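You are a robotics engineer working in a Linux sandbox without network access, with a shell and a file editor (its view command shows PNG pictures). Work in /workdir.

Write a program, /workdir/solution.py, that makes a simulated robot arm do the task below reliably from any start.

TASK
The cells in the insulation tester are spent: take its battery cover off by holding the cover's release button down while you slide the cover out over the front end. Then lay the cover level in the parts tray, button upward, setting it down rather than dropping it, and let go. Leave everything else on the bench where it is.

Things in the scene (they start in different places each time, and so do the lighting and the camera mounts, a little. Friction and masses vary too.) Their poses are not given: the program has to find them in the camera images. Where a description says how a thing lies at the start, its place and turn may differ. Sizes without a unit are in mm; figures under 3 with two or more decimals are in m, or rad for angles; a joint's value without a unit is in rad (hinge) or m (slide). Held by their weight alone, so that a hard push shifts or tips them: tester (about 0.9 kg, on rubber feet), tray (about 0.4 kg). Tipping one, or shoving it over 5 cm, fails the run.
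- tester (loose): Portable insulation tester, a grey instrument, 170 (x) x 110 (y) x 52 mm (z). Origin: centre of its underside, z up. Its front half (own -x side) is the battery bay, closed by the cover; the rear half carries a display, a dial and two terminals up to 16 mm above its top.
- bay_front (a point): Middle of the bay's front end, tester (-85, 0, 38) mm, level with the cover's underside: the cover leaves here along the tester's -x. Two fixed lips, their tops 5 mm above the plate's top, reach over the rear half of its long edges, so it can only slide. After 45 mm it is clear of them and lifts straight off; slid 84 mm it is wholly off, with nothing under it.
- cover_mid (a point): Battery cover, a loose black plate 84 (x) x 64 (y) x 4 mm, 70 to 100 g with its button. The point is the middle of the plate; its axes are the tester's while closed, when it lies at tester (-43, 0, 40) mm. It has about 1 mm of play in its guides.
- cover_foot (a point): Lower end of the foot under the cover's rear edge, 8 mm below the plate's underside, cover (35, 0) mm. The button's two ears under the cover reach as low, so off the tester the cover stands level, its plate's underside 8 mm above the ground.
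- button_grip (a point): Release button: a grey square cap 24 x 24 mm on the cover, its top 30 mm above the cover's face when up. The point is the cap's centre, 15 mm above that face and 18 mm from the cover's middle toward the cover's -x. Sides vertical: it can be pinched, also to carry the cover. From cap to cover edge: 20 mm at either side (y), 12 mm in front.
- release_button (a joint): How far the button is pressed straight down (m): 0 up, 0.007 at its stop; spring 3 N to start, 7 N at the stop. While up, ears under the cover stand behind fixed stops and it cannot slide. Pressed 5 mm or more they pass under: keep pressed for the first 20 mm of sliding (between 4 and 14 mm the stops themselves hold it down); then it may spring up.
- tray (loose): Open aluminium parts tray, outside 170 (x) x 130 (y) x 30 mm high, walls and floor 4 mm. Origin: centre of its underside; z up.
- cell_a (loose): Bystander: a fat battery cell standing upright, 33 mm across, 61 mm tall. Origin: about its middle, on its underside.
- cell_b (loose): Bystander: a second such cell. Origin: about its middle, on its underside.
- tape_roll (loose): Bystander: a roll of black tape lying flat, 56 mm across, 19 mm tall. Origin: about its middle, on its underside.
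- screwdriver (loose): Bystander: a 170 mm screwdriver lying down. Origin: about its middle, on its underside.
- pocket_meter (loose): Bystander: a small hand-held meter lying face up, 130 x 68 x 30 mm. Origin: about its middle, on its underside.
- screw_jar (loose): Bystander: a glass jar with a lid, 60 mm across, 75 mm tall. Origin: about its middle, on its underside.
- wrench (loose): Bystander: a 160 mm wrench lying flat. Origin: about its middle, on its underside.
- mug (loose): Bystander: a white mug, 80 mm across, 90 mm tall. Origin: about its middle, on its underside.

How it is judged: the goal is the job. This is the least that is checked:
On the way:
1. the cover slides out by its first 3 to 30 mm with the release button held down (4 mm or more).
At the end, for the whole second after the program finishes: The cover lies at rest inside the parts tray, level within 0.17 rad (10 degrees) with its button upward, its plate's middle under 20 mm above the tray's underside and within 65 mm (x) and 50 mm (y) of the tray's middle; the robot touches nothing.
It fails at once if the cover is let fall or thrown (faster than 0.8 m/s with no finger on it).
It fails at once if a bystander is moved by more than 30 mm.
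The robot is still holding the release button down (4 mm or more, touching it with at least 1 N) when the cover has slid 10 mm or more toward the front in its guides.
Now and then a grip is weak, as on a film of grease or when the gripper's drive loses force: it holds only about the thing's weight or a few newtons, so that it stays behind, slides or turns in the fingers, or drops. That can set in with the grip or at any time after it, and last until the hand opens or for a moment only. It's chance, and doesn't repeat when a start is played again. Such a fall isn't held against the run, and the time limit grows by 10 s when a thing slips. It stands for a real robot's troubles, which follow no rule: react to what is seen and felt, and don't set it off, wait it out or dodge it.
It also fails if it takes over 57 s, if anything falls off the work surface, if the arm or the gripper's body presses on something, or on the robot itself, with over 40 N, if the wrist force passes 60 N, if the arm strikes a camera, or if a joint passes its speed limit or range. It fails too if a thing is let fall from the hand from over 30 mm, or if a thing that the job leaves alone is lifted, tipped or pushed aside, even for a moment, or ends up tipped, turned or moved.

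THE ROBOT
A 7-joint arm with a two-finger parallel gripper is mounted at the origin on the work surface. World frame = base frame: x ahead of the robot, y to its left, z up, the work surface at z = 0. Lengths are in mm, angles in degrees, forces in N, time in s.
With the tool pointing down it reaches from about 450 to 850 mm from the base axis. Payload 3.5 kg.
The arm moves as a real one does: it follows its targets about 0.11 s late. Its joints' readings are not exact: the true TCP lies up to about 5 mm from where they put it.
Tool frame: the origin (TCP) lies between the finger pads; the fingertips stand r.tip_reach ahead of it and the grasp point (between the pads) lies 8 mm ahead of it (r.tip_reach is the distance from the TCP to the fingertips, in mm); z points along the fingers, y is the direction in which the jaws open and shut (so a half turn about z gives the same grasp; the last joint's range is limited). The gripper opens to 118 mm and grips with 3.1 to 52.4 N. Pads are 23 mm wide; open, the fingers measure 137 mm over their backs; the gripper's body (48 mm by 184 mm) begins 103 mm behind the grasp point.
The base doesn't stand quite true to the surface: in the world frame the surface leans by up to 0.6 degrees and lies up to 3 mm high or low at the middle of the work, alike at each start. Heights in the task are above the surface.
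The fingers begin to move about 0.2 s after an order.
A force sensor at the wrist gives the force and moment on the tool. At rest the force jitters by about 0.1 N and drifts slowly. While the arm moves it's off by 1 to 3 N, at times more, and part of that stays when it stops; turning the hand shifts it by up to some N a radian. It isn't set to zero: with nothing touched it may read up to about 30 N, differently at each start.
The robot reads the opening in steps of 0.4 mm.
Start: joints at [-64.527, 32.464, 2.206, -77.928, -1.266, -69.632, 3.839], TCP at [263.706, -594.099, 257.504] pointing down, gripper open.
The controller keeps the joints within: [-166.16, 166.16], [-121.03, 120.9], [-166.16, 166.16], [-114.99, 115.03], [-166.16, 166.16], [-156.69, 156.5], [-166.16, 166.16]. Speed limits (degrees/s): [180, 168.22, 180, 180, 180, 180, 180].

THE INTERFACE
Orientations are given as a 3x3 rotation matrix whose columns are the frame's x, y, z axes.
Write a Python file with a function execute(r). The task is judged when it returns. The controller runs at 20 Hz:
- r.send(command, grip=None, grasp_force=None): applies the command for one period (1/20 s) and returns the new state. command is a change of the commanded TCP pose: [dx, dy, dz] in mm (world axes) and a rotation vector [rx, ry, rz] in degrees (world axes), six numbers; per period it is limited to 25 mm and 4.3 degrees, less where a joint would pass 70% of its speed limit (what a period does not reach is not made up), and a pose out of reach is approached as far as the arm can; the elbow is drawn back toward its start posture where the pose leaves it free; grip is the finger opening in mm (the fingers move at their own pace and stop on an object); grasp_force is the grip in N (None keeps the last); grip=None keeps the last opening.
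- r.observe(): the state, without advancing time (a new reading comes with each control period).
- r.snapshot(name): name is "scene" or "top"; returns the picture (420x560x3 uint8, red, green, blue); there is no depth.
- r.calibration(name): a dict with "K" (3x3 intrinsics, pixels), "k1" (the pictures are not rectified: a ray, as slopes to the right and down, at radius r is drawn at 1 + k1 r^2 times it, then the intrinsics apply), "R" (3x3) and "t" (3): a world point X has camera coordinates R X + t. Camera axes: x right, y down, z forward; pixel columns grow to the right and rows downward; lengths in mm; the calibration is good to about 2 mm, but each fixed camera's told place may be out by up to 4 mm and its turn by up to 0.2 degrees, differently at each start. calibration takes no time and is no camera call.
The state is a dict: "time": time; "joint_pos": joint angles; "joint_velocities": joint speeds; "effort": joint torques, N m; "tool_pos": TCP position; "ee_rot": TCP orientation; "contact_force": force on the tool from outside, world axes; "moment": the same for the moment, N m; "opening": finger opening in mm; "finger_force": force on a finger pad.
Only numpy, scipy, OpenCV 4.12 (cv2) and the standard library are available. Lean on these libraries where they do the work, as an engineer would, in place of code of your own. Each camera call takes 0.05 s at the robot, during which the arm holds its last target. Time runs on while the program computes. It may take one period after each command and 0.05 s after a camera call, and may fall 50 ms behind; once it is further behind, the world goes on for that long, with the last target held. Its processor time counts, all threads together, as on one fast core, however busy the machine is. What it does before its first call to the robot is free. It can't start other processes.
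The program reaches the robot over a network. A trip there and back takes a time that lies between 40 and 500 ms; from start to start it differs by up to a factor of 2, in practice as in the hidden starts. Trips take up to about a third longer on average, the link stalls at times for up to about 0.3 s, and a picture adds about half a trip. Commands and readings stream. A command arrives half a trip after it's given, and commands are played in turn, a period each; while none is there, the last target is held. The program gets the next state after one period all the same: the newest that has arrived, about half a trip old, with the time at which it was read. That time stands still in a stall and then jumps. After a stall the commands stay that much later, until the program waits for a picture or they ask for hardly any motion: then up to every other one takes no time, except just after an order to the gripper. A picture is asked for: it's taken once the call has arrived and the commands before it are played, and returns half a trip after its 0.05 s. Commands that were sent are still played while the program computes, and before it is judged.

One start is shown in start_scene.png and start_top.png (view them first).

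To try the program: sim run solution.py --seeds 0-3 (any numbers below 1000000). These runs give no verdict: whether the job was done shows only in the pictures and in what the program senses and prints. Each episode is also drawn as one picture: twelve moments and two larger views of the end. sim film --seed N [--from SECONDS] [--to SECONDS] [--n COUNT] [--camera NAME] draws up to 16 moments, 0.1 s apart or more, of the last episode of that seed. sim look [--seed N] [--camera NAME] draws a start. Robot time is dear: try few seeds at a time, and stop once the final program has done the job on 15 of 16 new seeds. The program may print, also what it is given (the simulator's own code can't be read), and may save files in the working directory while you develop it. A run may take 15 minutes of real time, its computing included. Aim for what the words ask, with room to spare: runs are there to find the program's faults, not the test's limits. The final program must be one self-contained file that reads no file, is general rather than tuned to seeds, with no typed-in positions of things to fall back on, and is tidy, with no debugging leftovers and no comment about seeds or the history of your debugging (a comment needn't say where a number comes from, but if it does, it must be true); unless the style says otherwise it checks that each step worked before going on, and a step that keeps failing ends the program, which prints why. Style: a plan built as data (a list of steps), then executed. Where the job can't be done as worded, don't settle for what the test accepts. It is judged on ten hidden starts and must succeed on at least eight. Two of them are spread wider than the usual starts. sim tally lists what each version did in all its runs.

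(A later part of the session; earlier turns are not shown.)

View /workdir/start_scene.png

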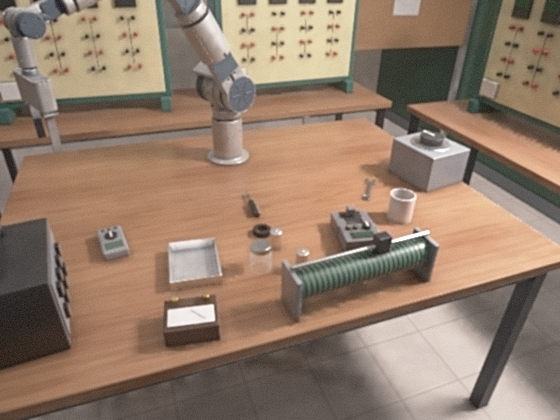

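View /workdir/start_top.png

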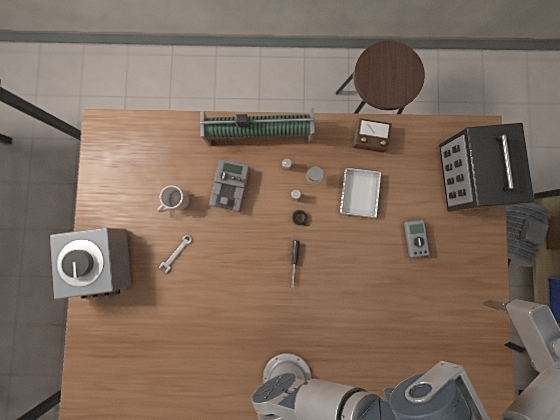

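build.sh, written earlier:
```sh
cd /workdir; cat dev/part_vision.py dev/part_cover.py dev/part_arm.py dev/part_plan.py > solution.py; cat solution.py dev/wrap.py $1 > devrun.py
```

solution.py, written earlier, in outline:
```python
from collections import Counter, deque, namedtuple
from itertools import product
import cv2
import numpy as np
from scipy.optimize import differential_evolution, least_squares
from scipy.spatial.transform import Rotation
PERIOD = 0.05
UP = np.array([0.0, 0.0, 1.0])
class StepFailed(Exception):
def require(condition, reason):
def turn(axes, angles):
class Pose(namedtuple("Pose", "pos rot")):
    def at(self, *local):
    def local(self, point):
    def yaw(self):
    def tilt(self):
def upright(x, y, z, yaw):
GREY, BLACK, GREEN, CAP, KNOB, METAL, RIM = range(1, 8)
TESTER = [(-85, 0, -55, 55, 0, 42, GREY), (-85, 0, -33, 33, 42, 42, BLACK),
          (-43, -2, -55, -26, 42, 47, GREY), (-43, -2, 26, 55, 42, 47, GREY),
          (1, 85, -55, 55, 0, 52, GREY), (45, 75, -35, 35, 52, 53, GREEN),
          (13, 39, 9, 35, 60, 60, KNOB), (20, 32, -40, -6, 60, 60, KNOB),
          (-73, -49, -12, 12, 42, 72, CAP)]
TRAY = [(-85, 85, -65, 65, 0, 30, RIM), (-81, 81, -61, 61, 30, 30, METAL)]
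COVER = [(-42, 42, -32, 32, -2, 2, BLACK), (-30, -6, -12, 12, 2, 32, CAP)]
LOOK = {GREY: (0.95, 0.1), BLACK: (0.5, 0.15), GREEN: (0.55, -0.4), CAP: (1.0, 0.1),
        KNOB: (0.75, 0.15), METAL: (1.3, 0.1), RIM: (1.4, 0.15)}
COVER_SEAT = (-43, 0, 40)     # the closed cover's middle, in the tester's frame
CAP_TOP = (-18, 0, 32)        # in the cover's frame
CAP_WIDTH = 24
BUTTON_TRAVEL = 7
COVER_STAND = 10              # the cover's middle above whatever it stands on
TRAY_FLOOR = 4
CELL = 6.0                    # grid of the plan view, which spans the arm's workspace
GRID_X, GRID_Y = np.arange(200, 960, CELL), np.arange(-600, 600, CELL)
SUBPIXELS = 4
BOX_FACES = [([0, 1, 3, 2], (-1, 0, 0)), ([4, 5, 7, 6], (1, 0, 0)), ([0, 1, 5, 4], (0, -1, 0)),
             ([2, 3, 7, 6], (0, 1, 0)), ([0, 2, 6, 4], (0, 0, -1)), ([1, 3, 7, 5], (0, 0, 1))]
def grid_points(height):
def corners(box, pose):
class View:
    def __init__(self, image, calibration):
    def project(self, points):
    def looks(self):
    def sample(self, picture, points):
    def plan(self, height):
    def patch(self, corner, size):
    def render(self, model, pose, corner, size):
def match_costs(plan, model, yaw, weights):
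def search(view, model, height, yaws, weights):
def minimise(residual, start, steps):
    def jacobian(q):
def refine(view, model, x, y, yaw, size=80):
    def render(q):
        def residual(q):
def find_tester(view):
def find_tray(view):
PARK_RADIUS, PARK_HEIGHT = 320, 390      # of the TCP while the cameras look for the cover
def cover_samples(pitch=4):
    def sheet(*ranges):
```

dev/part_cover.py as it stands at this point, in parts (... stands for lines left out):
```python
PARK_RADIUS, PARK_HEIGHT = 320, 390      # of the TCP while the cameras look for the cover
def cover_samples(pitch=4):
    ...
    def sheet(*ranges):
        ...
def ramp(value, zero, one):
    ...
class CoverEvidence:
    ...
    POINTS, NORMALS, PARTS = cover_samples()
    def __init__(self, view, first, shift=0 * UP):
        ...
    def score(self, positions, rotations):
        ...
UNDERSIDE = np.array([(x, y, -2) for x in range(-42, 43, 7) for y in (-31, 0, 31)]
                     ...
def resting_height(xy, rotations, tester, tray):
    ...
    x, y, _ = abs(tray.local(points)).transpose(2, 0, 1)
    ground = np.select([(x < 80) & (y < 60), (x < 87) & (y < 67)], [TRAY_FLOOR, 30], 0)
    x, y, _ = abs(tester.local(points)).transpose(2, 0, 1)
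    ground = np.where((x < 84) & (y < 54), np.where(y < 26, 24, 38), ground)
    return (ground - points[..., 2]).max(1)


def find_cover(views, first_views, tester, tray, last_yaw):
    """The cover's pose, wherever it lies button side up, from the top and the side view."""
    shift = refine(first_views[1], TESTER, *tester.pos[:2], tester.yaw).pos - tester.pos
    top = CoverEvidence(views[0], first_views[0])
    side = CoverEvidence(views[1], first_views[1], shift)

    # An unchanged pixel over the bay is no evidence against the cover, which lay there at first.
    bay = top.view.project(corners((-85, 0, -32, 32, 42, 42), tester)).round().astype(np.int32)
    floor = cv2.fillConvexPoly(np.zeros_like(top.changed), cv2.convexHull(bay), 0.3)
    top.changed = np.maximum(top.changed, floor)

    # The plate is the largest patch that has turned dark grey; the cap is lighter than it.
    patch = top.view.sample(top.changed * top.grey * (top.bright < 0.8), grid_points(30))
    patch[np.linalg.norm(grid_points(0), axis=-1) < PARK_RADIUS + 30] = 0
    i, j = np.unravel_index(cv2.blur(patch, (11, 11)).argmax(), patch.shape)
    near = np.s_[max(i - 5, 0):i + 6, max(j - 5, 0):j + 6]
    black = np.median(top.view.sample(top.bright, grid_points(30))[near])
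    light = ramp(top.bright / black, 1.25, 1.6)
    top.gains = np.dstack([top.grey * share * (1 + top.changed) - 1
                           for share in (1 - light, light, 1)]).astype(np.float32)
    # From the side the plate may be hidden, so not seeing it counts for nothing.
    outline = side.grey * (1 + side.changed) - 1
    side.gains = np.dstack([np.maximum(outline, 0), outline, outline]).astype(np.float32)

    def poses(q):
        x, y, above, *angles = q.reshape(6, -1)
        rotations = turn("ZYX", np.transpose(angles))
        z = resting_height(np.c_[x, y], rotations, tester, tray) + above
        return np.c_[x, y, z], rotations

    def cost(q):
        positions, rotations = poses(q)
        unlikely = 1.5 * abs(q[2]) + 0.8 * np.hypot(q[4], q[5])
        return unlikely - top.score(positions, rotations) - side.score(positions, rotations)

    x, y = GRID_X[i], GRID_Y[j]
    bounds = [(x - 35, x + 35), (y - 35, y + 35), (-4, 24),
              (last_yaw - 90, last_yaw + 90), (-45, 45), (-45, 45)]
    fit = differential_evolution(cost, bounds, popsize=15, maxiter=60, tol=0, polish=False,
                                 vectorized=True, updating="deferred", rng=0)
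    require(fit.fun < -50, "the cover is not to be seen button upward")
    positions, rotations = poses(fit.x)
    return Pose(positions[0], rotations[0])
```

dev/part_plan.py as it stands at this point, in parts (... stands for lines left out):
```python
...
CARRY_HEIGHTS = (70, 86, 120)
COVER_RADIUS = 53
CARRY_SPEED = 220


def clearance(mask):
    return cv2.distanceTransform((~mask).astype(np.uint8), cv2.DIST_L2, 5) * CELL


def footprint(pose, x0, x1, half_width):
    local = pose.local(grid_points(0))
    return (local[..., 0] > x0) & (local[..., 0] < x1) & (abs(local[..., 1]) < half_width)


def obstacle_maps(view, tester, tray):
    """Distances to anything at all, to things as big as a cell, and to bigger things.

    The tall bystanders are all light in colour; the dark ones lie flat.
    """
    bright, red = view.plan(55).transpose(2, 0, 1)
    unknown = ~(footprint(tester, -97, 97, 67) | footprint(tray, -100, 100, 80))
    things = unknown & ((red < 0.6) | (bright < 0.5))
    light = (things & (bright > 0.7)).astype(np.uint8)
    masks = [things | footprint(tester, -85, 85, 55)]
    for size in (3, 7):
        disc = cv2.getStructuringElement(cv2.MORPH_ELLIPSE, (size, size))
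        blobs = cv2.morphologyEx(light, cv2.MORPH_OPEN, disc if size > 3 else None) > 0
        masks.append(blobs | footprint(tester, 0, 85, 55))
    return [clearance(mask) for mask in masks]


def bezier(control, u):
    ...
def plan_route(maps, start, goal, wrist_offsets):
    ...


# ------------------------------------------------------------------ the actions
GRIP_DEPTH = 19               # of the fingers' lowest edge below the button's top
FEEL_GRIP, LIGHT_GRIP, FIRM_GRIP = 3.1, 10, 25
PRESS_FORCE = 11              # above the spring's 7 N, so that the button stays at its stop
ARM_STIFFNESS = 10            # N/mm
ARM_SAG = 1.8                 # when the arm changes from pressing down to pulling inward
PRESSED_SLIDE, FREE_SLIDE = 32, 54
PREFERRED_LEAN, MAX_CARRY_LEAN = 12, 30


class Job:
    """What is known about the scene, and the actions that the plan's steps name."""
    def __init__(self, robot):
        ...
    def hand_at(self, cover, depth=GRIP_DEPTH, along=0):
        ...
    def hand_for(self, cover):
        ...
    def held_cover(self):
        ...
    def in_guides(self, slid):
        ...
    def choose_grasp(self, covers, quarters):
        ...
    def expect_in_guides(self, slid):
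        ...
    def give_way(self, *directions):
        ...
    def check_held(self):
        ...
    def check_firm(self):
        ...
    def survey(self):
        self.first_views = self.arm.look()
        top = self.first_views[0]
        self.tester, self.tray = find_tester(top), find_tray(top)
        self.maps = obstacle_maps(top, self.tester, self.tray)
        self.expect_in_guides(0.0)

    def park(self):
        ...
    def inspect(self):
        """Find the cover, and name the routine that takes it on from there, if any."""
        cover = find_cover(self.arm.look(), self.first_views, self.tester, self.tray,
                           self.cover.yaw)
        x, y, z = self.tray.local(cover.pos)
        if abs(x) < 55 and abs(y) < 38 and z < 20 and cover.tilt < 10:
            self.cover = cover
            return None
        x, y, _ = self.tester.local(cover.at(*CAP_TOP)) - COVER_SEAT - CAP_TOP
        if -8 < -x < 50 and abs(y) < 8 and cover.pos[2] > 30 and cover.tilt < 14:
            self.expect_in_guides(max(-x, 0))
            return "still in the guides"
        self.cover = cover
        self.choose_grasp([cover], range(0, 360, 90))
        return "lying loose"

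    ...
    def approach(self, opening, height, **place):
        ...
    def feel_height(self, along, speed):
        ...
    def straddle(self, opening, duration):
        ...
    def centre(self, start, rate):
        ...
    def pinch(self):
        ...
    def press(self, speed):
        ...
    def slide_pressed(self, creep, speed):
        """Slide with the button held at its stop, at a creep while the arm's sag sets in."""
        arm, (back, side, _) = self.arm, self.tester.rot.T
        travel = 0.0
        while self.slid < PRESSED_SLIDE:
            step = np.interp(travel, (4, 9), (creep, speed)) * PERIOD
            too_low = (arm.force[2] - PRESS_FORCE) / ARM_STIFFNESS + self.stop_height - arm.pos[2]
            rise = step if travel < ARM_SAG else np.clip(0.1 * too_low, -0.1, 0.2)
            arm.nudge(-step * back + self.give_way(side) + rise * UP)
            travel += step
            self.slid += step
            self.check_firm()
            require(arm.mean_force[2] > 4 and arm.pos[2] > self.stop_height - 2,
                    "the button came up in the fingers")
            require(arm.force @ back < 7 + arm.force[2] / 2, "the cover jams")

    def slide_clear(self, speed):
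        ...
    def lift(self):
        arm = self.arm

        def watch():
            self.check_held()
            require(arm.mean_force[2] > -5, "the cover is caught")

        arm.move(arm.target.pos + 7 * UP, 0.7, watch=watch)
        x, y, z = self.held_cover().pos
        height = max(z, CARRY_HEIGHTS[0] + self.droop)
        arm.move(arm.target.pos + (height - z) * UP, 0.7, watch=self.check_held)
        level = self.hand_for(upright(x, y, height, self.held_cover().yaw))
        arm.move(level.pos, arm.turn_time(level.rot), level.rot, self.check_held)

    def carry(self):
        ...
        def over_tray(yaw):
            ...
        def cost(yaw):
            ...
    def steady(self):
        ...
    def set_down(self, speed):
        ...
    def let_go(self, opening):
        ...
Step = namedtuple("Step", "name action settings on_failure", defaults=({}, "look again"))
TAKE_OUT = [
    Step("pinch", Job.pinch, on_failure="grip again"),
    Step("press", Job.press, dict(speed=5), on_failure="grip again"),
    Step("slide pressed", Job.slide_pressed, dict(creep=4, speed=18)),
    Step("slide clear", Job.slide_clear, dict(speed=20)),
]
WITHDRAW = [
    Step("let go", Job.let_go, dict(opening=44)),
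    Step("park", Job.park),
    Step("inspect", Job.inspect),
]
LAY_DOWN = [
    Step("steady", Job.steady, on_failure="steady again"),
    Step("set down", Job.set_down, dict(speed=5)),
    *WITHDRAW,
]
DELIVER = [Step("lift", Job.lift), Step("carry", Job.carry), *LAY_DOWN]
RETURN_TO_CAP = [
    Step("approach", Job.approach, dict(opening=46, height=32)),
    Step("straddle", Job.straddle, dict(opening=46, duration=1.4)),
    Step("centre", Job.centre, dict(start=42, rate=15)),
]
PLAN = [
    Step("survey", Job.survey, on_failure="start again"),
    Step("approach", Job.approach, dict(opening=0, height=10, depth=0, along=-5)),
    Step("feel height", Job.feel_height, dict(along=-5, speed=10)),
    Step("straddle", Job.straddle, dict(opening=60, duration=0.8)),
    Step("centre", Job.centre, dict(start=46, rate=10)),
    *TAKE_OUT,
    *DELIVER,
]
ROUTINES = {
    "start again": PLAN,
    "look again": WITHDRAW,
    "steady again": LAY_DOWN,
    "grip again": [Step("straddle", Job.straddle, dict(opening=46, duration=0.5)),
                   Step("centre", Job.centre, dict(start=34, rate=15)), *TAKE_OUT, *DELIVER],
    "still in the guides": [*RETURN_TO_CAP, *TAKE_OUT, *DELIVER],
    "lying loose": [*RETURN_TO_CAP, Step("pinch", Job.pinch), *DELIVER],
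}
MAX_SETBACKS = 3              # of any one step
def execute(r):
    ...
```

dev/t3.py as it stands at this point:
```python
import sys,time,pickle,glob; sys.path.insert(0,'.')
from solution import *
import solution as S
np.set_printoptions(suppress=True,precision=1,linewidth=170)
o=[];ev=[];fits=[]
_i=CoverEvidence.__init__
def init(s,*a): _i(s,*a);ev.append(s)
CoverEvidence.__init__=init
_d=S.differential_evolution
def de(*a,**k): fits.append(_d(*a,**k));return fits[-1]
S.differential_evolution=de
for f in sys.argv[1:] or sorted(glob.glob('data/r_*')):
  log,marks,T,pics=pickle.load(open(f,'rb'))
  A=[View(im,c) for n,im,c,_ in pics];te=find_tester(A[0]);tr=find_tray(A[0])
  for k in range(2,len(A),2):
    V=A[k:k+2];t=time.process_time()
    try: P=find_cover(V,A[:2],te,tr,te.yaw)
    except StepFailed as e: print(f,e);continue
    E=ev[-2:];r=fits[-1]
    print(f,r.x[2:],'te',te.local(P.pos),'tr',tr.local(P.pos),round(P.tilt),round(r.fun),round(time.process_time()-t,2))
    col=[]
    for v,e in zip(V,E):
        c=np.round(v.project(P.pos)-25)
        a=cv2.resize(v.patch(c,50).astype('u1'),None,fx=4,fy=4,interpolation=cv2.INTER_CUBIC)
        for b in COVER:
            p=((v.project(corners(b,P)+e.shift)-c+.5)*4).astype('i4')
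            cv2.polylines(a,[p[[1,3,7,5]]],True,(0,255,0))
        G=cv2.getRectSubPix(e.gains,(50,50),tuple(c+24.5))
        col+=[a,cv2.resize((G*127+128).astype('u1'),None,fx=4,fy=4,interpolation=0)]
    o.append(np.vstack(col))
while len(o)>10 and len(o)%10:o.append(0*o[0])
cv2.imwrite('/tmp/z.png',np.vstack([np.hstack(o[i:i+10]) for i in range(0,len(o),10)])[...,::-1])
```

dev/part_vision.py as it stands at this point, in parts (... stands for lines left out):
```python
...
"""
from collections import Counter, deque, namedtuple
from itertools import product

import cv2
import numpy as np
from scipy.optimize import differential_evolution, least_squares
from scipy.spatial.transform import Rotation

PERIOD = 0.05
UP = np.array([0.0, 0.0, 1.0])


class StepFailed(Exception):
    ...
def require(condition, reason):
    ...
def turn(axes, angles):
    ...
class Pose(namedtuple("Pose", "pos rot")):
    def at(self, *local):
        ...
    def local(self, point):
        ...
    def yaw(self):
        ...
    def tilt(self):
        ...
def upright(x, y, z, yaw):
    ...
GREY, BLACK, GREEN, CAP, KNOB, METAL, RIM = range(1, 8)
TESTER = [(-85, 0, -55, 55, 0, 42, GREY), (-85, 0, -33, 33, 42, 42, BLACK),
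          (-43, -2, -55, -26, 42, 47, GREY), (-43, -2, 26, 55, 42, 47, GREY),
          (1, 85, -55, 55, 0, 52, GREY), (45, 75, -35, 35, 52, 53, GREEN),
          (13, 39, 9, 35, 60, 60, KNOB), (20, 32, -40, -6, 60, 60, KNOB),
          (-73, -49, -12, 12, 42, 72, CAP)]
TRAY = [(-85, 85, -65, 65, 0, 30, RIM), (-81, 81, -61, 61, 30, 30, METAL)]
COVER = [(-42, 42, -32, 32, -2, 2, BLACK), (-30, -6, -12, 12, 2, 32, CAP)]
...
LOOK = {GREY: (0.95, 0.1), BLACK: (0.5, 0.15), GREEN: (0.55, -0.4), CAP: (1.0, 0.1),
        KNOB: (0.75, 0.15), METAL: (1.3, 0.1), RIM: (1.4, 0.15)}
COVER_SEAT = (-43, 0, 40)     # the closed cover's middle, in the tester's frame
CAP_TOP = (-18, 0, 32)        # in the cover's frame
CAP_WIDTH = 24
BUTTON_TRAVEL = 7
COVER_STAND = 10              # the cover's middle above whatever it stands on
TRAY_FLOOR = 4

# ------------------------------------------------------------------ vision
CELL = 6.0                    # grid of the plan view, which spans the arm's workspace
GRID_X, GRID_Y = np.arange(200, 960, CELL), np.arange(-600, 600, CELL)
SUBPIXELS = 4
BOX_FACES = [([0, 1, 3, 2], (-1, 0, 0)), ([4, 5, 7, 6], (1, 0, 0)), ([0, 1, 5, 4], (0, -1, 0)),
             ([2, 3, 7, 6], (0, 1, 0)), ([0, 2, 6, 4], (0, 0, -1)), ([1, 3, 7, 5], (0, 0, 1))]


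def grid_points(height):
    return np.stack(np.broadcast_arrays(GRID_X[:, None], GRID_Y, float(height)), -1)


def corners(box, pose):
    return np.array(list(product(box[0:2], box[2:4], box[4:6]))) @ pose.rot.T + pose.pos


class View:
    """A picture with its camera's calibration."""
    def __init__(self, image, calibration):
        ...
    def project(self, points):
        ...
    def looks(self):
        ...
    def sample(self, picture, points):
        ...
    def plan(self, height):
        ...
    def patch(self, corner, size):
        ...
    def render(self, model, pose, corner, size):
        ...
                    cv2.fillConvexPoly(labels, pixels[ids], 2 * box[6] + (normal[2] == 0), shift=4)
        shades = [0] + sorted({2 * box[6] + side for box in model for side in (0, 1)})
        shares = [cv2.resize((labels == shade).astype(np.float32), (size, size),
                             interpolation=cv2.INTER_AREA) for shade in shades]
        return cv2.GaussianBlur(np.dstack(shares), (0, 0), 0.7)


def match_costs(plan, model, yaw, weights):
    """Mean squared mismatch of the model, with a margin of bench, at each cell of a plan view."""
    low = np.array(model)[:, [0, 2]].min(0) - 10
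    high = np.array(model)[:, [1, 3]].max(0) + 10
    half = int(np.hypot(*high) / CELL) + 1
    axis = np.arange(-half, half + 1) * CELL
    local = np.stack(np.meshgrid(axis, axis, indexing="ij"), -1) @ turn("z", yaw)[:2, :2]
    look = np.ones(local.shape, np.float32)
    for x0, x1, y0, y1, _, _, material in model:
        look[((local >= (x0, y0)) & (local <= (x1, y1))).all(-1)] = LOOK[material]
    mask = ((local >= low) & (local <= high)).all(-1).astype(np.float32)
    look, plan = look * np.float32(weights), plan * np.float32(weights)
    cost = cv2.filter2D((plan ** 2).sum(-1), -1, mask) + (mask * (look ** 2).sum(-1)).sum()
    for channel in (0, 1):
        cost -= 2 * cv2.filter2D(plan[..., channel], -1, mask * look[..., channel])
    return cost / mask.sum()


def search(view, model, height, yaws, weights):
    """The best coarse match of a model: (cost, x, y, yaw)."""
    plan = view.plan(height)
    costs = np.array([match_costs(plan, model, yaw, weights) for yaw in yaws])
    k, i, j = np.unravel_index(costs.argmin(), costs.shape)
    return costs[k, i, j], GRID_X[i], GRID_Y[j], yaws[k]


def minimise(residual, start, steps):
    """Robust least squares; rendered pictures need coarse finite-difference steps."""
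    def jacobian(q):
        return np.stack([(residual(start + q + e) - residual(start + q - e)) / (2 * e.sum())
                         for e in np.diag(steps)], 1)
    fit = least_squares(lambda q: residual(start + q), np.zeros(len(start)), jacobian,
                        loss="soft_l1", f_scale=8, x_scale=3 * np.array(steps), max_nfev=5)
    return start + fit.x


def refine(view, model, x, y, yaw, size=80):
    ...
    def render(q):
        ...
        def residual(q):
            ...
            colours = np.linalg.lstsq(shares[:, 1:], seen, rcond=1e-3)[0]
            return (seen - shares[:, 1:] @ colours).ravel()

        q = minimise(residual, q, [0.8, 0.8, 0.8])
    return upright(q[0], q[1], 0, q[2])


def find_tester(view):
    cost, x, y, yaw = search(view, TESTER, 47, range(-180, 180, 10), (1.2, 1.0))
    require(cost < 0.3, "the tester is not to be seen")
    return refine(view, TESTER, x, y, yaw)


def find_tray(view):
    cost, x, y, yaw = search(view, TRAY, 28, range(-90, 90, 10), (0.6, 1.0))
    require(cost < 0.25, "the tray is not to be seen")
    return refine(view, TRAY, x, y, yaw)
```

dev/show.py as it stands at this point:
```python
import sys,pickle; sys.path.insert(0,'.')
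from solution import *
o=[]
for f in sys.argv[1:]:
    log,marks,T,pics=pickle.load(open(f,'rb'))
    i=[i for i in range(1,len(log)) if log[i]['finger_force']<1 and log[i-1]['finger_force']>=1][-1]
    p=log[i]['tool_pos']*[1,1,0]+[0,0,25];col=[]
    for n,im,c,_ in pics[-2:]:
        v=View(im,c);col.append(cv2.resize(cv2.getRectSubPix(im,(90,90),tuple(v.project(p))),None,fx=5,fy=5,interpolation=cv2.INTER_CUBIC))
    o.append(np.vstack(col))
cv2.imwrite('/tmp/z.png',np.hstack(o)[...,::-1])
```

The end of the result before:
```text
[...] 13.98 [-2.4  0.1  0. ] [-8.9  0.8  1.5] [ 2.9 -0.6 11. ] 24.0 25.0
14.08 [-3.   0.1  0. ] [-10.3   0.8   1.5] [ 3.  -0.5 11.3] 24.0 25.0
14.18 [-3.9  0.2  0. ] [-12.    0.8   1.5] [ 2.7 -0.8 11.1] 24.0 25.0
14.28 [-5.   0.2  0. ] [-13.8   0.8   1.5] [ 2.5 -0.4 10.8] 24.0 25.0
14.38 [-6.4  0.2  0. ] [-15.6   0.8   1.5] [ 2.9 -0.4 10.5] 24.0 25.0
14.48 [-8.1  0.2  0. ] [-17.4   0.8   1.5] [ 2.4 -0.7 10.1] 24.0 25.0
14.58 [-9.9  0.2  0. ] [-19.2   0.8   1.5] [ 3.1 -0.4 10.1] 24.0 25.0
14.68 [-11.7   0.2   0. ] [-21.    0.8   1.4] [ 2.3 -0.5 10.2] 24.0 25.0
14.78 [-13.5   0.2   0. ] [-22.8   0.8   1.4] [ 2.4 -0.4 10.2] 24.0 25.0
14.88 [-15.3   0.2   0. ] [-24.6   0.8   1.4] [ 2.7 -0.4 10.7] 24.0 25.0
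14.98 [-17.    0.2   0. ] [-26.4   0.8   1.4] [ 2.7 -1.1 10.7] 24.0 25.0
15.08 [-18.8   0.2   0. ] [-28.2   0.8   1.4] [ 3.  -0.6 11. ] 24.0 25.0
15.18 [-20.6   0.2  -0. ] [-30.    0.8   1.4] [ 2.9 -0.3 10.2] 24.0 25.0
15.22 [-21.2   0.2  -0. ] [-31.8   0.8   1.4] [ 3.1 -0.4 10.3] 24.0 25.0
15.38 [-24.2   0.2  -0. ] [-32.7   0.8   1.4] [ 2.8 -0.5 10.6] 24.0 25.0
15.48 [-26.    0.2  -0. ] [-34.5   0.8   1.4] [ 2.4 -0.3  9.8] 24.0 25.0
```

```bash
cd /workdir; python3 - <<'E'
p='dev/part_cover.py';s=open(p).read()
s=s.replace("tester, tray, last_yaw):","tester, tray, last):")
s=s.replace('''from the top and the side view."""''','''given its last known pose."""''')
a=s.index("    # An unchanged pixel");b=s.index("    # The plate is the largest")
s=s[:a]+'''    # While the cover may still be on the tester, it need not have changed the look of the bay.
    if np.linalg.norm(last.pos - tester.at(*COVER_SEAT)) < 50:
        bay = top.view.project(corners((-85, 0, -32, 32, 42, 42), tester)).round().astype(np.int32)
        credit = cv2.fillConvexPoly(np.zeros_like(top.changed), cv2.convexHull(bay), 0.55)
        top.changed = np.maximum(top.changed, credit)

'''+s[b:]
s=s.replace("(-4, 24)","(0, 24)").replace("last_yaw","last.yaw").replace("1.5 * abs(q[2])","1.5 * q[2]").replace("fit.fun < -50","fit.fun < -25")
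open(p,'w').write(s)
p='dev/part_plan.py';s=open(p).read()
s=s.replace(""", self.tester, self.tray,
                           self.cover.yaw)""",", self.tester, self.tray, self.cover)")
s=s.replace("= 32, 54","= 35, 54")
s=s.replace("            rise = step if travel < ARM_SAG else np.clip(0.1 * too_low, -0.1, 0.2)","            rise = np.clip(0.1 * too_low, -0.1, 0.2) + step * (travel < ARM_SAG)")
s=s.replace("ARM_SAG = 1.8 ","ARM_SAG = 1.7 ").replace("gap > -11","gap > -15")
s=s.replace("""level.rot, self.check_held)
""","""level.rot, self.check_held)
        self.cover = self.held_cover()
""")
open(p,'w').write(s)
E
cat > dev/mkhook.sh <<'E'
cat > /workdir/dev/hook.py <<H

def HOOK(s,k,st={}):
    i,n=s.marks[-1]
    if 'done' not in st and n=="$1" and len(s.log)-i>=$2:
        st['done']=len(s.log)
        return dict(grip=27) if "$3"=="drop" else dict(grasp_force=3.1)
    if "$3"=="drop" and len(s.log)==st.get('done',-99)+7 and not k: return dict(grip=0)
    return k
H
sh /workdir/dev/build.sh dev/hook.py
E
sed -i 's/te,tr,te.yaw)/te,tr,Pose(te.at(*COVER_SEAT),te.rot))/' dev/t3.py; sh dev/build.sh;  OMP_NUM_THREADS=1 python3 dev/t3.py; sim run devrun.py --seeds 8-13
```

```text
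data/r_19360_528_-125.pkl [ 0.  -5.2  1.7  1.5] te [150.  423.8  15. ] tr [ 2.1 -2.4 15. ] 2 -380 2.17
data/r_19367_528_143.pkl [0.  9.8 0.4 0.7] te [ 194.  -187.2   14.3] tr [-5.  -4.1 14.3] 1 -445 2.22
data/r_19686_686_156.pkl [  0.  -20.7 -35.   -1.3] te [-108.2   -1.8   26.3] tr [-180.3  269.5   26.3] 35 -173 2.2
data/r_19713_538_-118.pkl [ 0.   4.6 -9.7 -0. ] te [-101.    -0.9   36.5] tr [ -85.7 -306.7   36.5] 10 -292 2.5
data/r_19752_666_-239.pkl [ 0.  -2.2  0.9  3. ] te [-160.8    2.    10.8] tr [  96.9 -541.2   10.8] 3 -375 2.18
data/r_19753_599_169.pkl [  0.  -20.4  -3.3  -0.7] te [-126.6  -29.9   11.3] tr [-191.3  287.    11.3] 3 -266 2.55
data/r_20251_686_156.pkl [  0.  -22.2 -33.9  -0.2] te [-106.4   -0.9   25.2] tr [-178.4  270.5   25.2] 34 -169 2.41
data/r_20251_686_156.pkl [  0.  -20.8   0.   -0. ] te [  63.2 -279.4   14. ] tr [-0.4 -2.7 14. ] 0 -458 2.7
data/r_20343_561_267.pkl [ 0.  -7.8 -4.6 -1.1] te [-40.2  -1.9  44. ] tr [-151.6  462.3   44. ] 5 -83 2.18
data/r_20343_561_267.pkl [ 0.  -7.9 -4.6 -1.1] te [-40.2  -2.   44. ] tr [-151.6  462.2   44. ] 5 -82 2.43
data/r_20343_561_267.pkl [ 0.  -7.7 -4.9 -1.2] te [-40.1  -1.9  44.2] tr [-151.5  462.4   44.2] 5 -84 2.42
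data/r_20343_561_267.pkl [ 0.  -8.1 -4.6 -1.3] te [-40.1  -2.1  44.1] tr [-151.5  462.1   44.1] 5 -84 2.75
data/r_20475_576_-213.pkl [  0.    8.2 -24.8   0.5] te [-116.9  402.4   20.1] tr [-110.5  -21.8   20.1] 25 -233 2.57
data/r_20475_576_-213.pkl [ 0.  15.8  1.8  2.9] te [-26.4 467.7  15.1] tr [-0.1 -5.1 15.1] 3 -457 2.81
seed 8: ran (33.57 s, 1.19 s of it while the program computed)
  peaks (forces smoothed over 0.04 s; joint_speed as a share of its limit): {'wrist_N': 26.05, 'joint_speed': 0.34}
  printed:
    Done: the cover is seen level in the tray, (-4, -1) mm from its middle.
    survey@0.0 approach@5.9 feel height@7.6 straddle@9.5 centre@12.0 pinch@12.9 press@15.1 slide pressed@18.2 slide clear@19.3 lift@20.8 carry@23.7 steady@23.9 set down@28.3 let go@29.8 park@31.3 inspect@31.3
    offset [0.  3.7 1.6] lean 12 yaw 13.3 j4 -107.5 data/r_20764_623_286.pkl
seed 9: ran (27.99 s, 1.36 s of it while the program computed)
  peaks (forces smoothed over 0.04 s; joint_speed as a share of its limit): {'wrist_N': 24.48, 'joint_speed': 0.34}
  printed:
    Done: the cover is seen level in the tray, (0, -5) mm from its middle.
    survey@0.0 approach@4.1 feel height@5.8 straddle@7.3 centre@10.1 pinch@10.4 press@12.6 slide pressed@15.6 slide clear@16.7 lift@18.2 carry@19.3 steady@19.6 set down@22.8 let go@24.2 park@25.6 inspect@25.6
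    offset [ 0.   0.6 -1.1] lean 12 yaw 12.7 j4 -107.5 data/r_20751_684_-92.pkl
seed 10: ran (31.27 s, 1.35 s of it while the program computed)
  peaks (forces smoothed over 0.04 s; joint_speed as a share of its limit): {'wrist_N': 24.8, 'joint_speed': 0.33}
  printed:
    Done: the cover is seen level in the tray, (-5, -0) mm from its middle.
    survey@0.0 approach@5.4 feel height@6.8 straddle@8.3 centre@10.8 pinch@11.3 press@13.9 slide pressed@16.9 slide clear@17.9 lift@19.4 carry@22.2 steady@22.4 set down@26.4 let go@27.8 park@29.1 inspect@29.1
    offset [-0.   2.4  1.5] lean 10 yaw -16.5 j4 -109.3 data/r_20758_647_232.pkl
seed 11: ran (32.34 s, 1.27 s of it while the program computed)
  peaks (forces smoothed over 0.04 s; joint_speed as a share of its limit): {'wrist_N': 23.21, 'joint_speed': 0.35}
  printed:
    Done: the cover is seen level in the tray, (-2, -1) mm from its middle.
    survey@0.0 approach@6.0 feel height@7.4 straddle@9.0 centre@10.9 pinch@11.5 press@13.6 slide pressed@16.6 slide clear@17.7 lift@19.2 carry@22.3 steady@22.4 set down@27.5 let go@28.9 park@30.0 inspect@30.0
    offset [-0.   3.9  2. ] lean 10 yaw -21.4 j4 -108.8 data/r_20761_474_282.pkl
seed 12: ran (29.09 s, 1.39 s of it while the program computed)
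  peaks (forces smoothed over 0.04 s; joint_speed as a share of its limit): {'wrist_N': 25.08, 'joint_speed': 0.36}
  printed:
    Done: the cover is seen level in the tray, (3, -4) mm from its middle.
    survey@0.0 approach@4.2 feel height@5.9 straddle@7.5 centre@10.4 pinch@10.8 press@13.0 slide pressed@16.0 slide clear@17.1 lift@18.6 carry@20.6 steady@21.0 set down@23.9 let go@25.3 park@26.6 inspect@26.6
    offset [ 0.  -0.1 -0.8] lean 16 yaw -14.7 j4 -108.6 data/r_20829_542_-111.pkl
seed 13: ran (29.46 s, 1.13 s of it while the program computed)
  peaks (forces smoothed over 0.04 s; joint_speed as a share of its limit): {'wrist_N': 22.68, 'joint_speed': 0.34}
  printed:
    Done: the cover is seen level in the tray, (3, -4) mm from its middle.
    survey@0.0 approach@4.0 feel height@5.7 straddle@7.3 centre@10.4 pinch@10.8 press@12.9 slide pressed@15.9 slide clear@17.0 lift@18.5 carry@20.3 steady@20.6 set down@24.3 let go@25.7 park@27.2 inspect@27.2
    offset [ 0.   0.1 -0.7] lean 12 yaw -10.9 j4 -108.0 data/r_20835_596_-125.pkl
seed 8 drawn, picture: /workdir/pics/film_18_8.png
seed 9 drawn, picture: /workdir/pics/film_18_9.png
seed 10 drawn, picture: /workdir/pics/film_18_10.png
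seed 11 drawn, picture: /workdir/pics/film_18_11.png
seed 12 drawn, picture: /workdir/pics/film_18_12.png
seed 13 drawn, picture: /workdir/pics/film_18_13.png
6 run
```

```bash
cd /workdir; cat > dev/mkhook.sh <<'E'
cat > /workdir/dev/hook.py <<H

ST={}
def HOOK(s,k,st=ST):
    i,n=s.marks[-1]
    if 'done' not in st and n=="$1" and len(s.log)-i>=$2:
        st['done']=len(s.log); st['grease']="$3"=="grease"
        return dict(grip=27) if "$3"=="drop" else dict(grasp_force=3.1)
    if st.get('grease'):
        if (k.get('grip') or 0)>30: st['grease']=False
        elif 'grasp_force' in k: k=dict(k,grasp_force=3.1)
    if "$3"=="drop" and len(s.log)==st.get('done',-99)+7 and not k: return dict(grip=0)
    return k
Arm.pad_force=property(lambda a: 25.0 if ST.get('grease') and a.state['finger_force']>1 else a.state['finger_force'])
H
sh /workdir/dev/build.sh dev/hook.py
E
sh dev/mkhook.sh press 2 grease; sim run devrun.py --seeds 14; sh dev/mkhook.sh "slide pressed" 36 drop; sim run devrun.py --seeds 15; sh dev/mkhook.sh "slide pressed" 2 grease; sim run devrun.py --seeds 16; sh dev/mkhook.sh "slide clear" 2 drop; sim run devrun.py --seeds 17;  sh dev/mkhook.sh lift 12 drop; sim run devrun.py --seeds 18; sim tally | tail -7
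```

```text
seed 14: ran (36.26 s, 1.24 s of it while the program computed)
  peaks (forces smoothed over 0.04 s; joint_speed as a share of its limit): {'wrist_N': 25.34, 'joint_speed': 0.34}
  printed:
    13.6 s, press: the fingers slid down the button.
    Done: the cover is seen level in the tray, (0, -3) mm from its middle.
    survey@0.0 approach@3.7 feel height@5.4 straddle@6.9 centre@9.8 pinch@10.2 press@13.6 straddle@14.8 centre@16.2 pinch@16.5 press@18.5 slide pressed@21.6 slide clear@22.6 lift@24.1 carry@27.4 steady@27.6 set down@31.4 let go@32.7 park@34.0 inspect@34.0
    offset [ 0.  -0.8 -1.5] lean 8 yaw 17.4 j4 -108.6 data/r_20947_521_-257.pkl
seed 14 drawn, picture: /workdir/pics/film_19_14.png
1 run
seed 15: ran (45.17 s, 1.78 s of it while the program computed)
  peaks (forces smoothed over 0.04 s; joint_speed as a share of its limit): {'wrist_N': 27.03, 'joint_speed': 0.35}
  printed:
    15.5 s, slide pressed: the grip is weak.
    17.6 s, let go: the fingers are stuck.
    20.2 s, inspect: the cover is still in the guides.
    Done: the cover is seen level in the tray, (-7, -2) mm from its middle.
    survey@0.0 approach@5.0 feel height@6.5 straddle@7.9 centre@10.8 pinch@11.1 press@13.4 slide pressed@15.5 let go@17.6 let go@18.9 park@20.2 inspect@20.2 approach@23.4 straddle@24.9 centre@26.8 pinch@27.1 press@29.0 slide pressed@31.7 slide clear@32.8 lift@34.2 carry@36.4 steady@36.4 set down@40.2 let go@41.6 park@42.9 inspect@42.9
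    offset [-0.   0.7  1. ] lean 10 yaw -20.8 j4 -109.7 data/r_21071_651_188.pkl
seed 15 drawn, picture: /workdir/pics/film_20_15.png
1 run
seed 16: ran (40.08 s, 2.04 s of it while the program computed)
  peaks (forces smoothed over 0.04 s; joint_speed as a share of its limit): {'wrist_N': 28.9, 'joint_speed': 0.36}
  printed:
    12.9 s, slide pressed: the button came up in the fingers.
    15.5 s, inspect: the cover is still in the guides.
    Done: the cover is seen level in the tray, (-2, -4) mm from its middle.
    survey@0.0 approach@4.2 feel height@5.9 straddle@7.5 centre@9.4 pinch@10.0 press@11.8 slide pressed@12.9 let go@14.3 park@15.5 inspect@15.5 approach@18.9 straddle@20.4 centre@22.3 pinch@22.7 press@23.9 slide pressed@26.8 slide clear@27.9 lift@29.4 carry@31.4 steady@31.7 set down@34.7 let go@36.1 park@37.5 inspect@37.5
    offset [ 0.   5.3 -1.3] lean 12 yaw -6.8 j4 -108.7 data/r_21184_634_-177.pkl
seed 16 drawn, picture: /workdir/pics/film_21_16.png
1 run
seed 17: ran (30.22 s, 1.32 s of it while the program computed)
  peaks (forces smoothed over 0.04 s; joint_speed as a share of its limit): {'wrist_N': 24.1, 'joint_speed': 0.34}
  printed:
    Done: the cover is seen level in the tray, (11, 3) mm from its middle.
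    survey@0.0 approach@4.8 feel height@6.4 straddle@8.2 centre@11.2 pinch@11.7 press@13.8 slide pressed@16.9 slide clear@17.9 lift@19.4 carry@21.1 steady@21.3 set down@25.4 let go@26.9 park@27.9 inspect@27.9
    offset [-0.  -0.2 -0.2] lean 12 yaw -5.8 j4 -107.3 data/r_21275_644_62.pkl
seed 17 drawn, picture: /workdir/pics/film_22_17.png
1 run
seed 18: ran (41.64 s, 2.08 s of it while the program computed)
  peaks (forces smoothed over 0.04 s; joint_speed as a share of its limit): {'wrist_N': 29.16, 'joint_speed': 0.36}
  printed:
    19.8 s, lift: the button slipped out of the fingers.
    22.4 s, inspect: the cover is lying loose.
    Done: the cover is seen level in the tray, (0, -5) mm from its middle.
    survey@0.0 approach@4.4 feel height@6.3 straddle@8.3 centre@11.5 pinch@12.1 press@14.2 slide pressed@17.2 slide clear@18.5 lift@19.8 let go@21.3 park@22.4 inspect@22.4 approach@25.9 straddle@27.4 centre@29.3 pinch@29.7 lift@31.2 carry@33.4 steady@33.6 set down@36.3 let go@37.7 park@39.2 inspect@39.2
    offset [-0.  -0.5 -1.3] lean 12 yaw -19.0 j4 -109.2 data/r_21398_621_-228.pkl
seed 18 drawn, picture: /workdir/pics/film_23_18.png
1 run
version 10, devrun.py: 6 runs, on seeds 8-13; peak wrist force 26 N, highest fall 0 mm, largest shift of a thing to be left alone 0 mm
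version 11, devrun.py: 1 runs, on seeds 14; peak wrist force 25 N, highest fall 0 mm, largest shift of a thing to be left alone 0 mm
version 12, devrun.py: 1 runs, on seeds 15; peak wrist force 27 N, highest fall 0 mm, largest shift of a thing to be left alone 0 mm
version 13, devrun.py: 1 runs, on seeds 16; peak wrist force 29 N, highest fall 0 mm, largest shift of a thing to be left alone 0 mm
version 14, devrun.py: 1 runs, on seeds 17; peak wrist force 24 N, highest fall 0 mm, largest shift of a thing to be left alone 0 mm
version 15, devrun.py: 1 runs, on seeds 18; peak wrist force 29 N, highest fall 3 mm, largest shift of a thing to be left alone 0 mm
The program as it stands hasn't run.
```

```bash
cd /workdir; python3 - <<'E'
import pickle,glob,numpy as np
np.set_printoptions(suppress=True,precision=1,linewidth=200)
for f in sorted(glob.glob('data/r_2*')):
  log,marks,T,p=pickle.load(open(f,'rb'));m={n:i for i,n in marks[::-1]}
  if 'lift' not in m: continue
  b=np.mean([l['contact_force'] for l in log[m['centre']-4:m['centre']]],0);F=(np.array([l['contact_force'] for l in log])-b)@T;a=m['lift']
  sl=F[m['slide pressed']:m['slide clear'] if marks[8][1]=='slide clear' else m['slide pressed']+5]
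  print(f[5:12],'lift',F[a+8:a+24:2,2],'slide min/max z',sl[:,2].min().round(1),sl[:,2].max().round(1),'x',sl[:,0].max().round(1),'y',abs(sl[:,1]).max().round(1),'press max',F[m['press']:marks[7][0],2].max().round(1))
E
for s in $(seq 100 159); do sim look --seed $s --camera top >/dev/null; done
cat > dev/t4.py <<'E'
import sys,pickle,glob; sys.path.insert(0,'.')
from solution import *
c=pickle.load(open('data/d001.pkl','rb'))['top_cal'];R=[]
for i in range(2,len(glob.glob('pics/look_*'))+1):
    v=View(cv2.imread(f'pics/look_{i}.png')[...,::-1],c);row=[i]
    for model,h,yaws,w in((TESTER,47,range(-180,180,10),(1.2,1)),(TRAY,28,range(-90,90,10),(.6,1))):
        pl=v.plan(h);C=np.array([match_costs(pl,model,y,w) for y in yaws]);k,a,b=np.unravel_index(C.argmin(),C.shape);best=C.min()
        D=C.copy();D[:,max(a-12,0):a+13,max(b-12,0):b+13]=9
        far=abs((np.array(yaws)-yaws[k]+180)%360-180)>45 if model is TESTER else abs((np.array(yaws)-yaws[k]+90)%180-90)>45
        row+=[best,D.min()/best,C[far].min()/best,GRID_X[a],GRID_Y[b],yaws[k]]
    R.append(row)
R=np.array(R);np.set_printoptions(suppress=True,precision=2,linewidth=200);print(len(R));print(R.min(0));print(R.max(0))
for k in(2,3,8,9):print(R[np.argsort(R[:,k])[:3]])
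E
OMP_NUM_THREADS=1 python3 dev/t4.py
```

```text
r_20251 lift [-0.2 -0.1 -0.5 -0.5 -0.6 -0.3 -0.2 -1.1] slide min/max z 9.4 21.7 x 4.9 y 1.5 press max 9.2
r_20475 lift [-0.1 -1.1 -0.9 -1.6 -1.2 -1.7 -2.  -1.7] slide min/max z 9.4 29.9 x 3.9 y 2.2 press max 9.1
r_20751 lift [-0.5 -0.4 -1.2 -0.3 -0.5 -0.6 -0.6 -0.9] slide min/max z 9.1 24.9 x 4.5 y 2.8 press max 9.1
r_20758 lift [-0.9 -1.  -1.5 -1.8 -1.6 -0.9 -1.6 -0.8] slide min/max z 9.8 25.5 x 5.1 y 3.3 press max 9.4
r_20761 lift [ 0.4 -1.9 -1.5 -1.8 -1.5 -1.7 -1.  -0.2] slide min/max z 9.7 23.0 x 5.1 y 2.8 press max 9.8
r_20764 lift [ 2.9 -0.5 -0.4 -0.2 -0.8 -0.5 -0.5 -1.4] slide min/max z 9.0 26.7 x 5.1 y 1.2 press max 10.1
r_20829 lift [ 2.3 -1.  -1.2 -0.8 -0.5 -1.3 -1.7 -1.5] slide min/max z 9.4 24.7 x 4.7 y 1.3 press max 9.2
r_20835 lift [ 1.1 -1.  -0.6 -1.  -0.9 -1.  -1.1 -1.1] slide min/max z 8.8 22.9 x 5.1 y 1.9 press max 9.2
r_20947 lift [-0.4 -0.3 -0.4  0.2 -0.3 -0.7 -0.3 -0.3] slide min/max z 11.0 12.7 x -0.4 y 1.1 press max 6.7
r_21071 lift [ 0.5 -0.7 -0.4 -0.8 -0.8 -1.  -1.7 -1.3] slide min/max z 10.7 11.5 x -3.5 y 2.2 press max 10.0
r_21184 lift [ 3.1 -0.4 -0.5 -0.7 -0.4 -1.2 -1.1 -1.4] slide min/max z 5.5 12.3 x 2.5 y 0.7 press max 9.6
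r_21275 lift [-0.9 -0.3 -0.7 -0.4 -0.9 -1.3 -1.  -1.7] slide min/max z 8.5 24.2 x 3.5 y 1.1 press max 9.4
r_21398 lift [ 2.5 -1.  -0.9 -1.1 -0.9  0.1 -0.8  0.1] slide min/max z 9.3 29.8 x 4.2 y 1.8 press max 10.1
102
[   2.      0.07    1.19    1.22  476.   -324.    -20.      0.03    1.26    1.53  494.   -360.    -20.  ]
[103.     0.19   4.75   2.64 716.   342.    20.     0.14   4.73   5.51 704.   324.    20.  ]
[[  69.      0.19    1.19    1.22  578.    288.    -10.      0.05    1.98    2.88  668.   -120.     20.  ]
 [  24.      0.17    1.48    1.48  656.    240.    -10.      0.05    2.71    3.4   584.   -264.     10.  ]
 [  99.      0.17    1.5     1.55  476.    342.     10.      0.06    2.18    3.41  548.   -210.     20.  ]]
[[  69.      0.19    1.19    1.22  578.    288.    -10.      0.05    1.98    2.88  668.   -120.     20.  ]
 [  77.      0.14    1.77    1.45  596.    204.      0.      0.05    3.18    3.52  680.   -144.     20.  ]
 [  19.      0.13    1.86    1.48  518.   -276.      0.      0.05    2.95    3.53  632.     96.     20.  ]]
[[   4.      0.12    2.15    1.78  680.   -240.    -10.      0.13    1.26    1.53  626.    324.    -20.  ]
 [  31.      0.08    3.97    2.23  656.    -60.    -10.      0.14    1.26    1.9   584.    276.     10.  ]
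 [  91.      0.09    3.11    2.37  584.   -324.      0.      0.11    1.31    1.95  602.    186.     10.  ]]
[[   4.      0.12    2.15    1.78  680.   -240.    -10.      0.13    1.26    1.53  626.    324.    -20.  ]
 [  53.      0.1     2.36    2.15  680.   -156.    -10.      0.1     1.7     1.7   530.    240.      0.  ]
 [  88.      0.1     2.29    1.91  638.   -252.    -20.      0.1     1.51    1.72  638.    180.     20.  ]]
```

```bash
cd /workdir; python3 - <<'E'
p='dev/part_vision.py';s=open(p).read()
a=s.index('def match_costs');b=s.index('def minimise')
s=s[:a]+'''def match_costs(plan, model, yaw):
    """Mean squared mismatch of the model at each cell of a plan view.

    Redness is compared over the model and a margin of bench; brightness over the model
    alone and up to a common factor, since glare and shade vary across the bench.
    """
    extent = np.array(model)[:, [1, 3]].max(0)
    half = int(np.hypot(*(extent + MARGIN)) / CELL) + 1
    axis = np.arange(-half, half + 1) * CELL
    local = np.stack(np.meshgrid(axis, axis, indexing="ij"), -1) @ turn("z", yaw)[:2, :2]
    look = np.ones(local.shape, np.float32)
    for x0, x1, y0, y1, _, _, material in model:
        look[((local >= (x0, y0)) & (local <= (x1, y1))).all(-1)] = LOOK[material]

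    def mismatch(seen, expected, margin):
        """Mean square and mean of seen - expected."""
        weight = (abs(local) <= extent + margin).all(-1).astype(np.float32)
        weight /= weight.sum()
        square = (cv2.filter2D(seen ** 2, -1, weight) - 2 * cv2.filter2D(seen, -1, weight * expected)
                  + (weight * expected ** 2).sum())
        return square, cv2.filter2D(seen, -1, weight) - (weight * expected).sum()

    square, mean = mismatch(np.log(plan[..., 0] + 0.01), np.log(look[..., 0]), -4)
    return 2 * (square - mean ** 2) + mismatch(plan[..., 1].copy(), look[..., 1], MARGIN)[0]


def search(view, model, height, yaws):
    """The best coarse match of a model: (cost, x, y, yaw)."""
    plan = view.plan(height).astype(np.float32)
    costs = np.array([match_costs(plan, model, yaw) for yaw in yaws])
    k, i, j = np.unravel_index(costs.argmin(), costs.shape)
    return costs[k, i, j], GRID_X[i], GRID_Y[j], yaws[k]


'''+s[b:]
s=s.replace("SUBPIXELS = 4","MARGIN = 12                   # of bare bench expected around a thing\nSUBPIXELS = 4").replace(", (1.2, 1.0))",")").replace(", (0.6, 1.0))",")")
open(p,'w').write(s)
E
sh dev/build.sh; sed -i 's/match_costs(pl,model,y,w)/match_costs(pl,model,y)/' dev/t4.py;  time OMP_NUM_THREADS=1 python3 dev/t4.py
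python3 -c "
import cv2,numpy as np
cv2.imwrite('/tmp/z.png',np.hstack([cv2.resize(cv2.imread(f'pics/look_{i}.png')[100:310,120:470],None,fx=1.8,fy=1.8,interpolation=cv2.INTER_CUBIC) for i in (69,20,4)]))"
```

View /tmp/z.png

```text
102
[   2.      0.09    1.67    1.72  476.   -324.    -20.      0.04    1.04    1.04  494.   -360.    -20.  ]
[103.     0.18   3.55   3.62 716.   342.    20.     0.15   5.6    4.34 704.   324.    20.  ]
[[  48.      0.18    1.67    1.72  632.    168.    -20.      0.06    5.32    3.75  692.    -84.    -10.  ]
 [  63.      0.17    1.79    1.82  632.    294.    -20.      0.07    2.49    3.13  596.   -282.    -20.  ]
 [  59.      0.16    1.81    1.87  692.   -126.     20.      0.1     2.86    2.32  566.    180.      0.  ]]
[[  48.      0.18    1.67    1.72  632.    168.    -20.      0.06    5.32    3.75  692.    -84.    -10.  ]
 [  63.      0.17    1.79    1.82  632.    294.    -20.      0.07    2.49    3.13  596.   -282.    -20.  ]
 [  42.      0.16    1.83    1.83  530.    240.     10.      0.06    4.04    3.83  650.   -162.    -10.  ]]
[[  13.      0.16    2.03    2.03  536.   -258.     10.      0.13    1.04    1.04  590.    282.     10.  ]
 [   4.      0.12    3.01    3.01  680.   -240.    -10.      0.15    1.08    1.08  626.    324.    -20.  ]
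 [  73.      0.14    2.44    2.46  596.   -282.     20.      0.12    1.31    2.    626.     72.    -10.  ]]
[[  13.      0.16    2.03    2.03  536.   -258.     10.      0.13    1.04    1.04  590.    282.     10.  ]
 [   4.      0.12    3.01    3.01  680.   -240.    -10.      0.15    1.08    1.08  626.    324.    -20.  ]
 [  12.      0.1     3.14    3.14  602.   -132.    -10.      0.1     1.35    1.35  668.    198.    -20.  ]]

real	8m5.102s
user	8m0.104s
sys	0m1.345s
```

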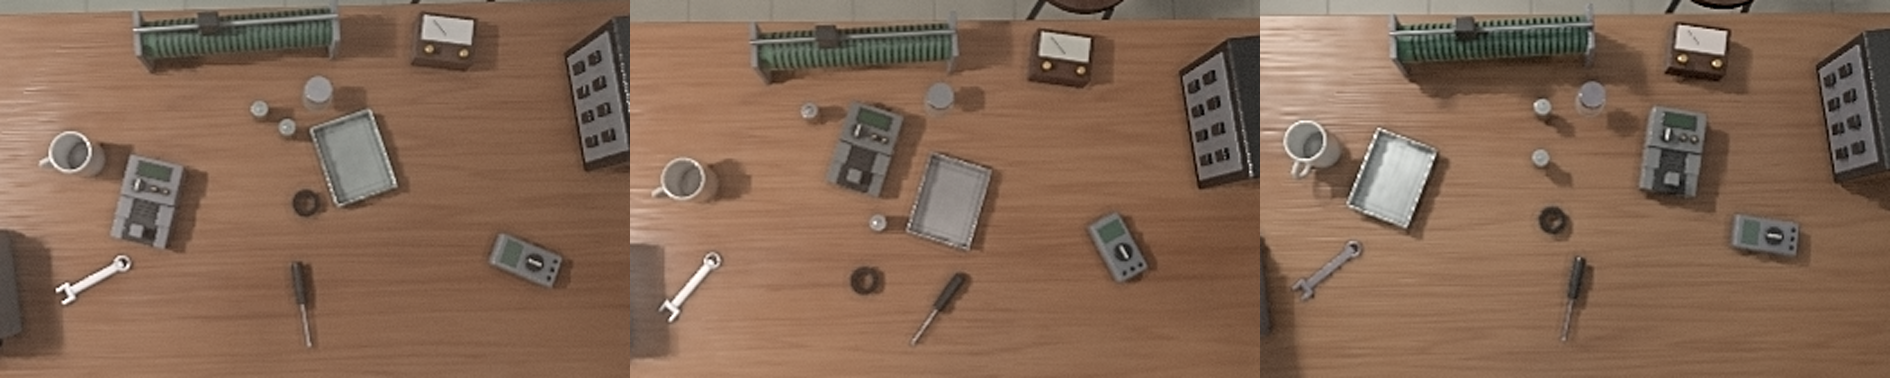

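```bash
cd /workdir; python3 - <<'E'
p='dev/part_vision.py';s=open(p).read()
a=s.index('    def mismatch');b=s.index('def minimise')
s=s[:a]+'''    def mismatch(seen, expected, margin):
        """Mean square and mean of seen - expected."""
        weight = (abs(local) <= extent + margin).all(-1).astype(np.float32)
        weight /= weight.sum()
        square, cross, mean = (correlate(picture, kernel, "same", "fft") for picture, kernel in
                               ((seen ** 2, weight), (seen, weight * expected), (seen, weight)))
        return square - 2 * cross + (weight * expected ** 2).sum(), mean - (weight * expected).sum()

    square, mean = mismatch(np.log(plan[..., 0] + 0.01), np.log(look[..., 0]), -4)
    return pattern_weight * (square - mean ** 2) + mismatch(plan[..., 1], look[..., 1], MARGIN)[0]


def search(view, model, height, yaws, pattern_weight, allowed=True):
    """The best coarse match of a model among the allowed cells: (cost, x, y, yaw)."""
    plan = view.plan(height).astype(np.float32)
    costs = np.where(allowed, [match_costs(plan, model, yaw, pattern_weight) for yaw in yaws], np.inf)
    k, i, j = np.unravel_index(costs.argmin(), costs.shape)
    return costs[k, i, j], GRID_X[i], GRID_Y[j], yaws[k]


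'''+s[b:]
s=s.replace("match_costs(plan, model, yaw):","match_costs(plan, model, yaw, pattern_weight):").replace("MARGIN = 12","MARGIN = 20")
s=s.replace("from scipy.spatial","from scipy.signal import correlate\nfrom scipy.spatial")
s=s[:s.index('def find_tester')]+'''def find_tester(view):
    cost, x, y, yaw = search(view, TESTER, 47, range(-180, 180, 10), pattern_weight=2)
    require(cost < 0.35, "the tester is not to be seen")
    return refine(view, TESTER, x, y, yaw)


def find_tray(view, tester):
    cost, x, y, yaw = search(view, TRAY, 28, range(-90, 90, 10), pattern_weight=0.3,
                             allowed=~footprint(tester, -125, 125, 95))
    require(cost < 0.25, "the tray is not to be seen")
    return refine(view, TRAY, x, y, yaw)


'''
s=s.replace("def corners(box","""def footprint(pose, x0, x1, half_width):
    \"\"\"The cells of the grid under a rectangle of the given frame.\"\"\"
    local = pose.local(grid_points(0))
    return (local[..., 0] > x0) & (local[..., 0] < x1) & (abs(local[..., 1]) < half_width)


def corners(box""")
open(p,'w').write(s)
p='dev/part_plan.py';s=open(p).read()
a=s.index('def footprint');b=s.index('def obstacle_maps');s=s[:a]+s[b:]
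s=s.replace("        self.tester, self.tray = find_tester(top), find_tray(top)\n","        self.tester = find_tester(top)\n        self.tray = find_tray(top, self.tester)\n")
open(p,'w').write(s)
E
sh dev/build.sh; sed -i 's/find_tray(A\[0\])/find_tray(A[0],te)/' dev/t3.py
sed -i 's/(1.2,1))/2)/; s/(.6,1))/.3)/; s/match_costs(pl,model,y)/match_costs(pl,model,y,w)/; s/pl=v.plan(h);/pl=v.plan(h).astype("f4");/; s/;k,a,b=np.unravel/\n        if model is TRAY: C[:,footprint(upright(row[4],row[5],0,row[6]),-125,125,95)]=9\n        k,a,b=np.unravel/' dev/t4.py;  time OMP_NUM_THREADS=1 python3 dev/t4.py
```

```text
102
[   2.      0.09    1.73    1.77  476.   -324.    -20.      0.02    2.61    2.89  494.   -360.    -20.  ]
[103.     0.17   3.62   3.74 716.   348.    20.     0.06  12.18   7.54 704.   324.    20.  ]
[[  48.      0.17    1.73    1.77  632.    168.    -20.      0.04    6.61    4.28  692.    -84.    -10.  ]
 [  63.      0.16    1.89    1.9   632.    294.    -20.      0.04    6.44    4.2   596.   -276.    -20.  ]
 [  59.      0.16    1.93    1.98  692.   -126.     20.      0.04    5.86    3.78  566.    180.      0.  ]]
[[  48.      0.17    1.73    1.77  632.    168.    -20.      0.04    6.61    4.28  692.    -84.    -10.  ]
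 [   5.      0.15    1.96    1.87  566.    270.    -10.      0.03   10.22    5.67  596.   -198.    -10.  ]
 [  63.      0.16    1.89    1.9   632.    294.    -20.      0.04    6.44    4.2   596.   -276.    -20.  ]]
[[   4.      0.11    3.15    3.24  680.   -240.    -10.      0.06    2.61    2.89  626.    324.    -20.  ]
 [  52.      0.16    2.12    2.1   548.    270.    -10.      0.05    3.21    3.21  524.   -354.     20.  ]
 [  12.      0.1     3.47    3.39  602.   -132.    -10.      0.05    3.66    3.65  668.    198.    -20.  ]]
[[   4.      0.11    3.15    3.24  680.   -240.    -10.      0.06    2.61    2.89  626.    324.    -20.  ]
 [  32.      0.13    2.37    2.37  620.   -306.    -10.      0.05    4.25    3.12  620.    270.      0.  ]
 [  52.      0.16    2.12    2.1   548.    270.    -10.      0.05    3.21    3.21  524.   -354.     20.  ]]

real	1m53.577s
user	1m49.803s
sys	0m1.659s
```

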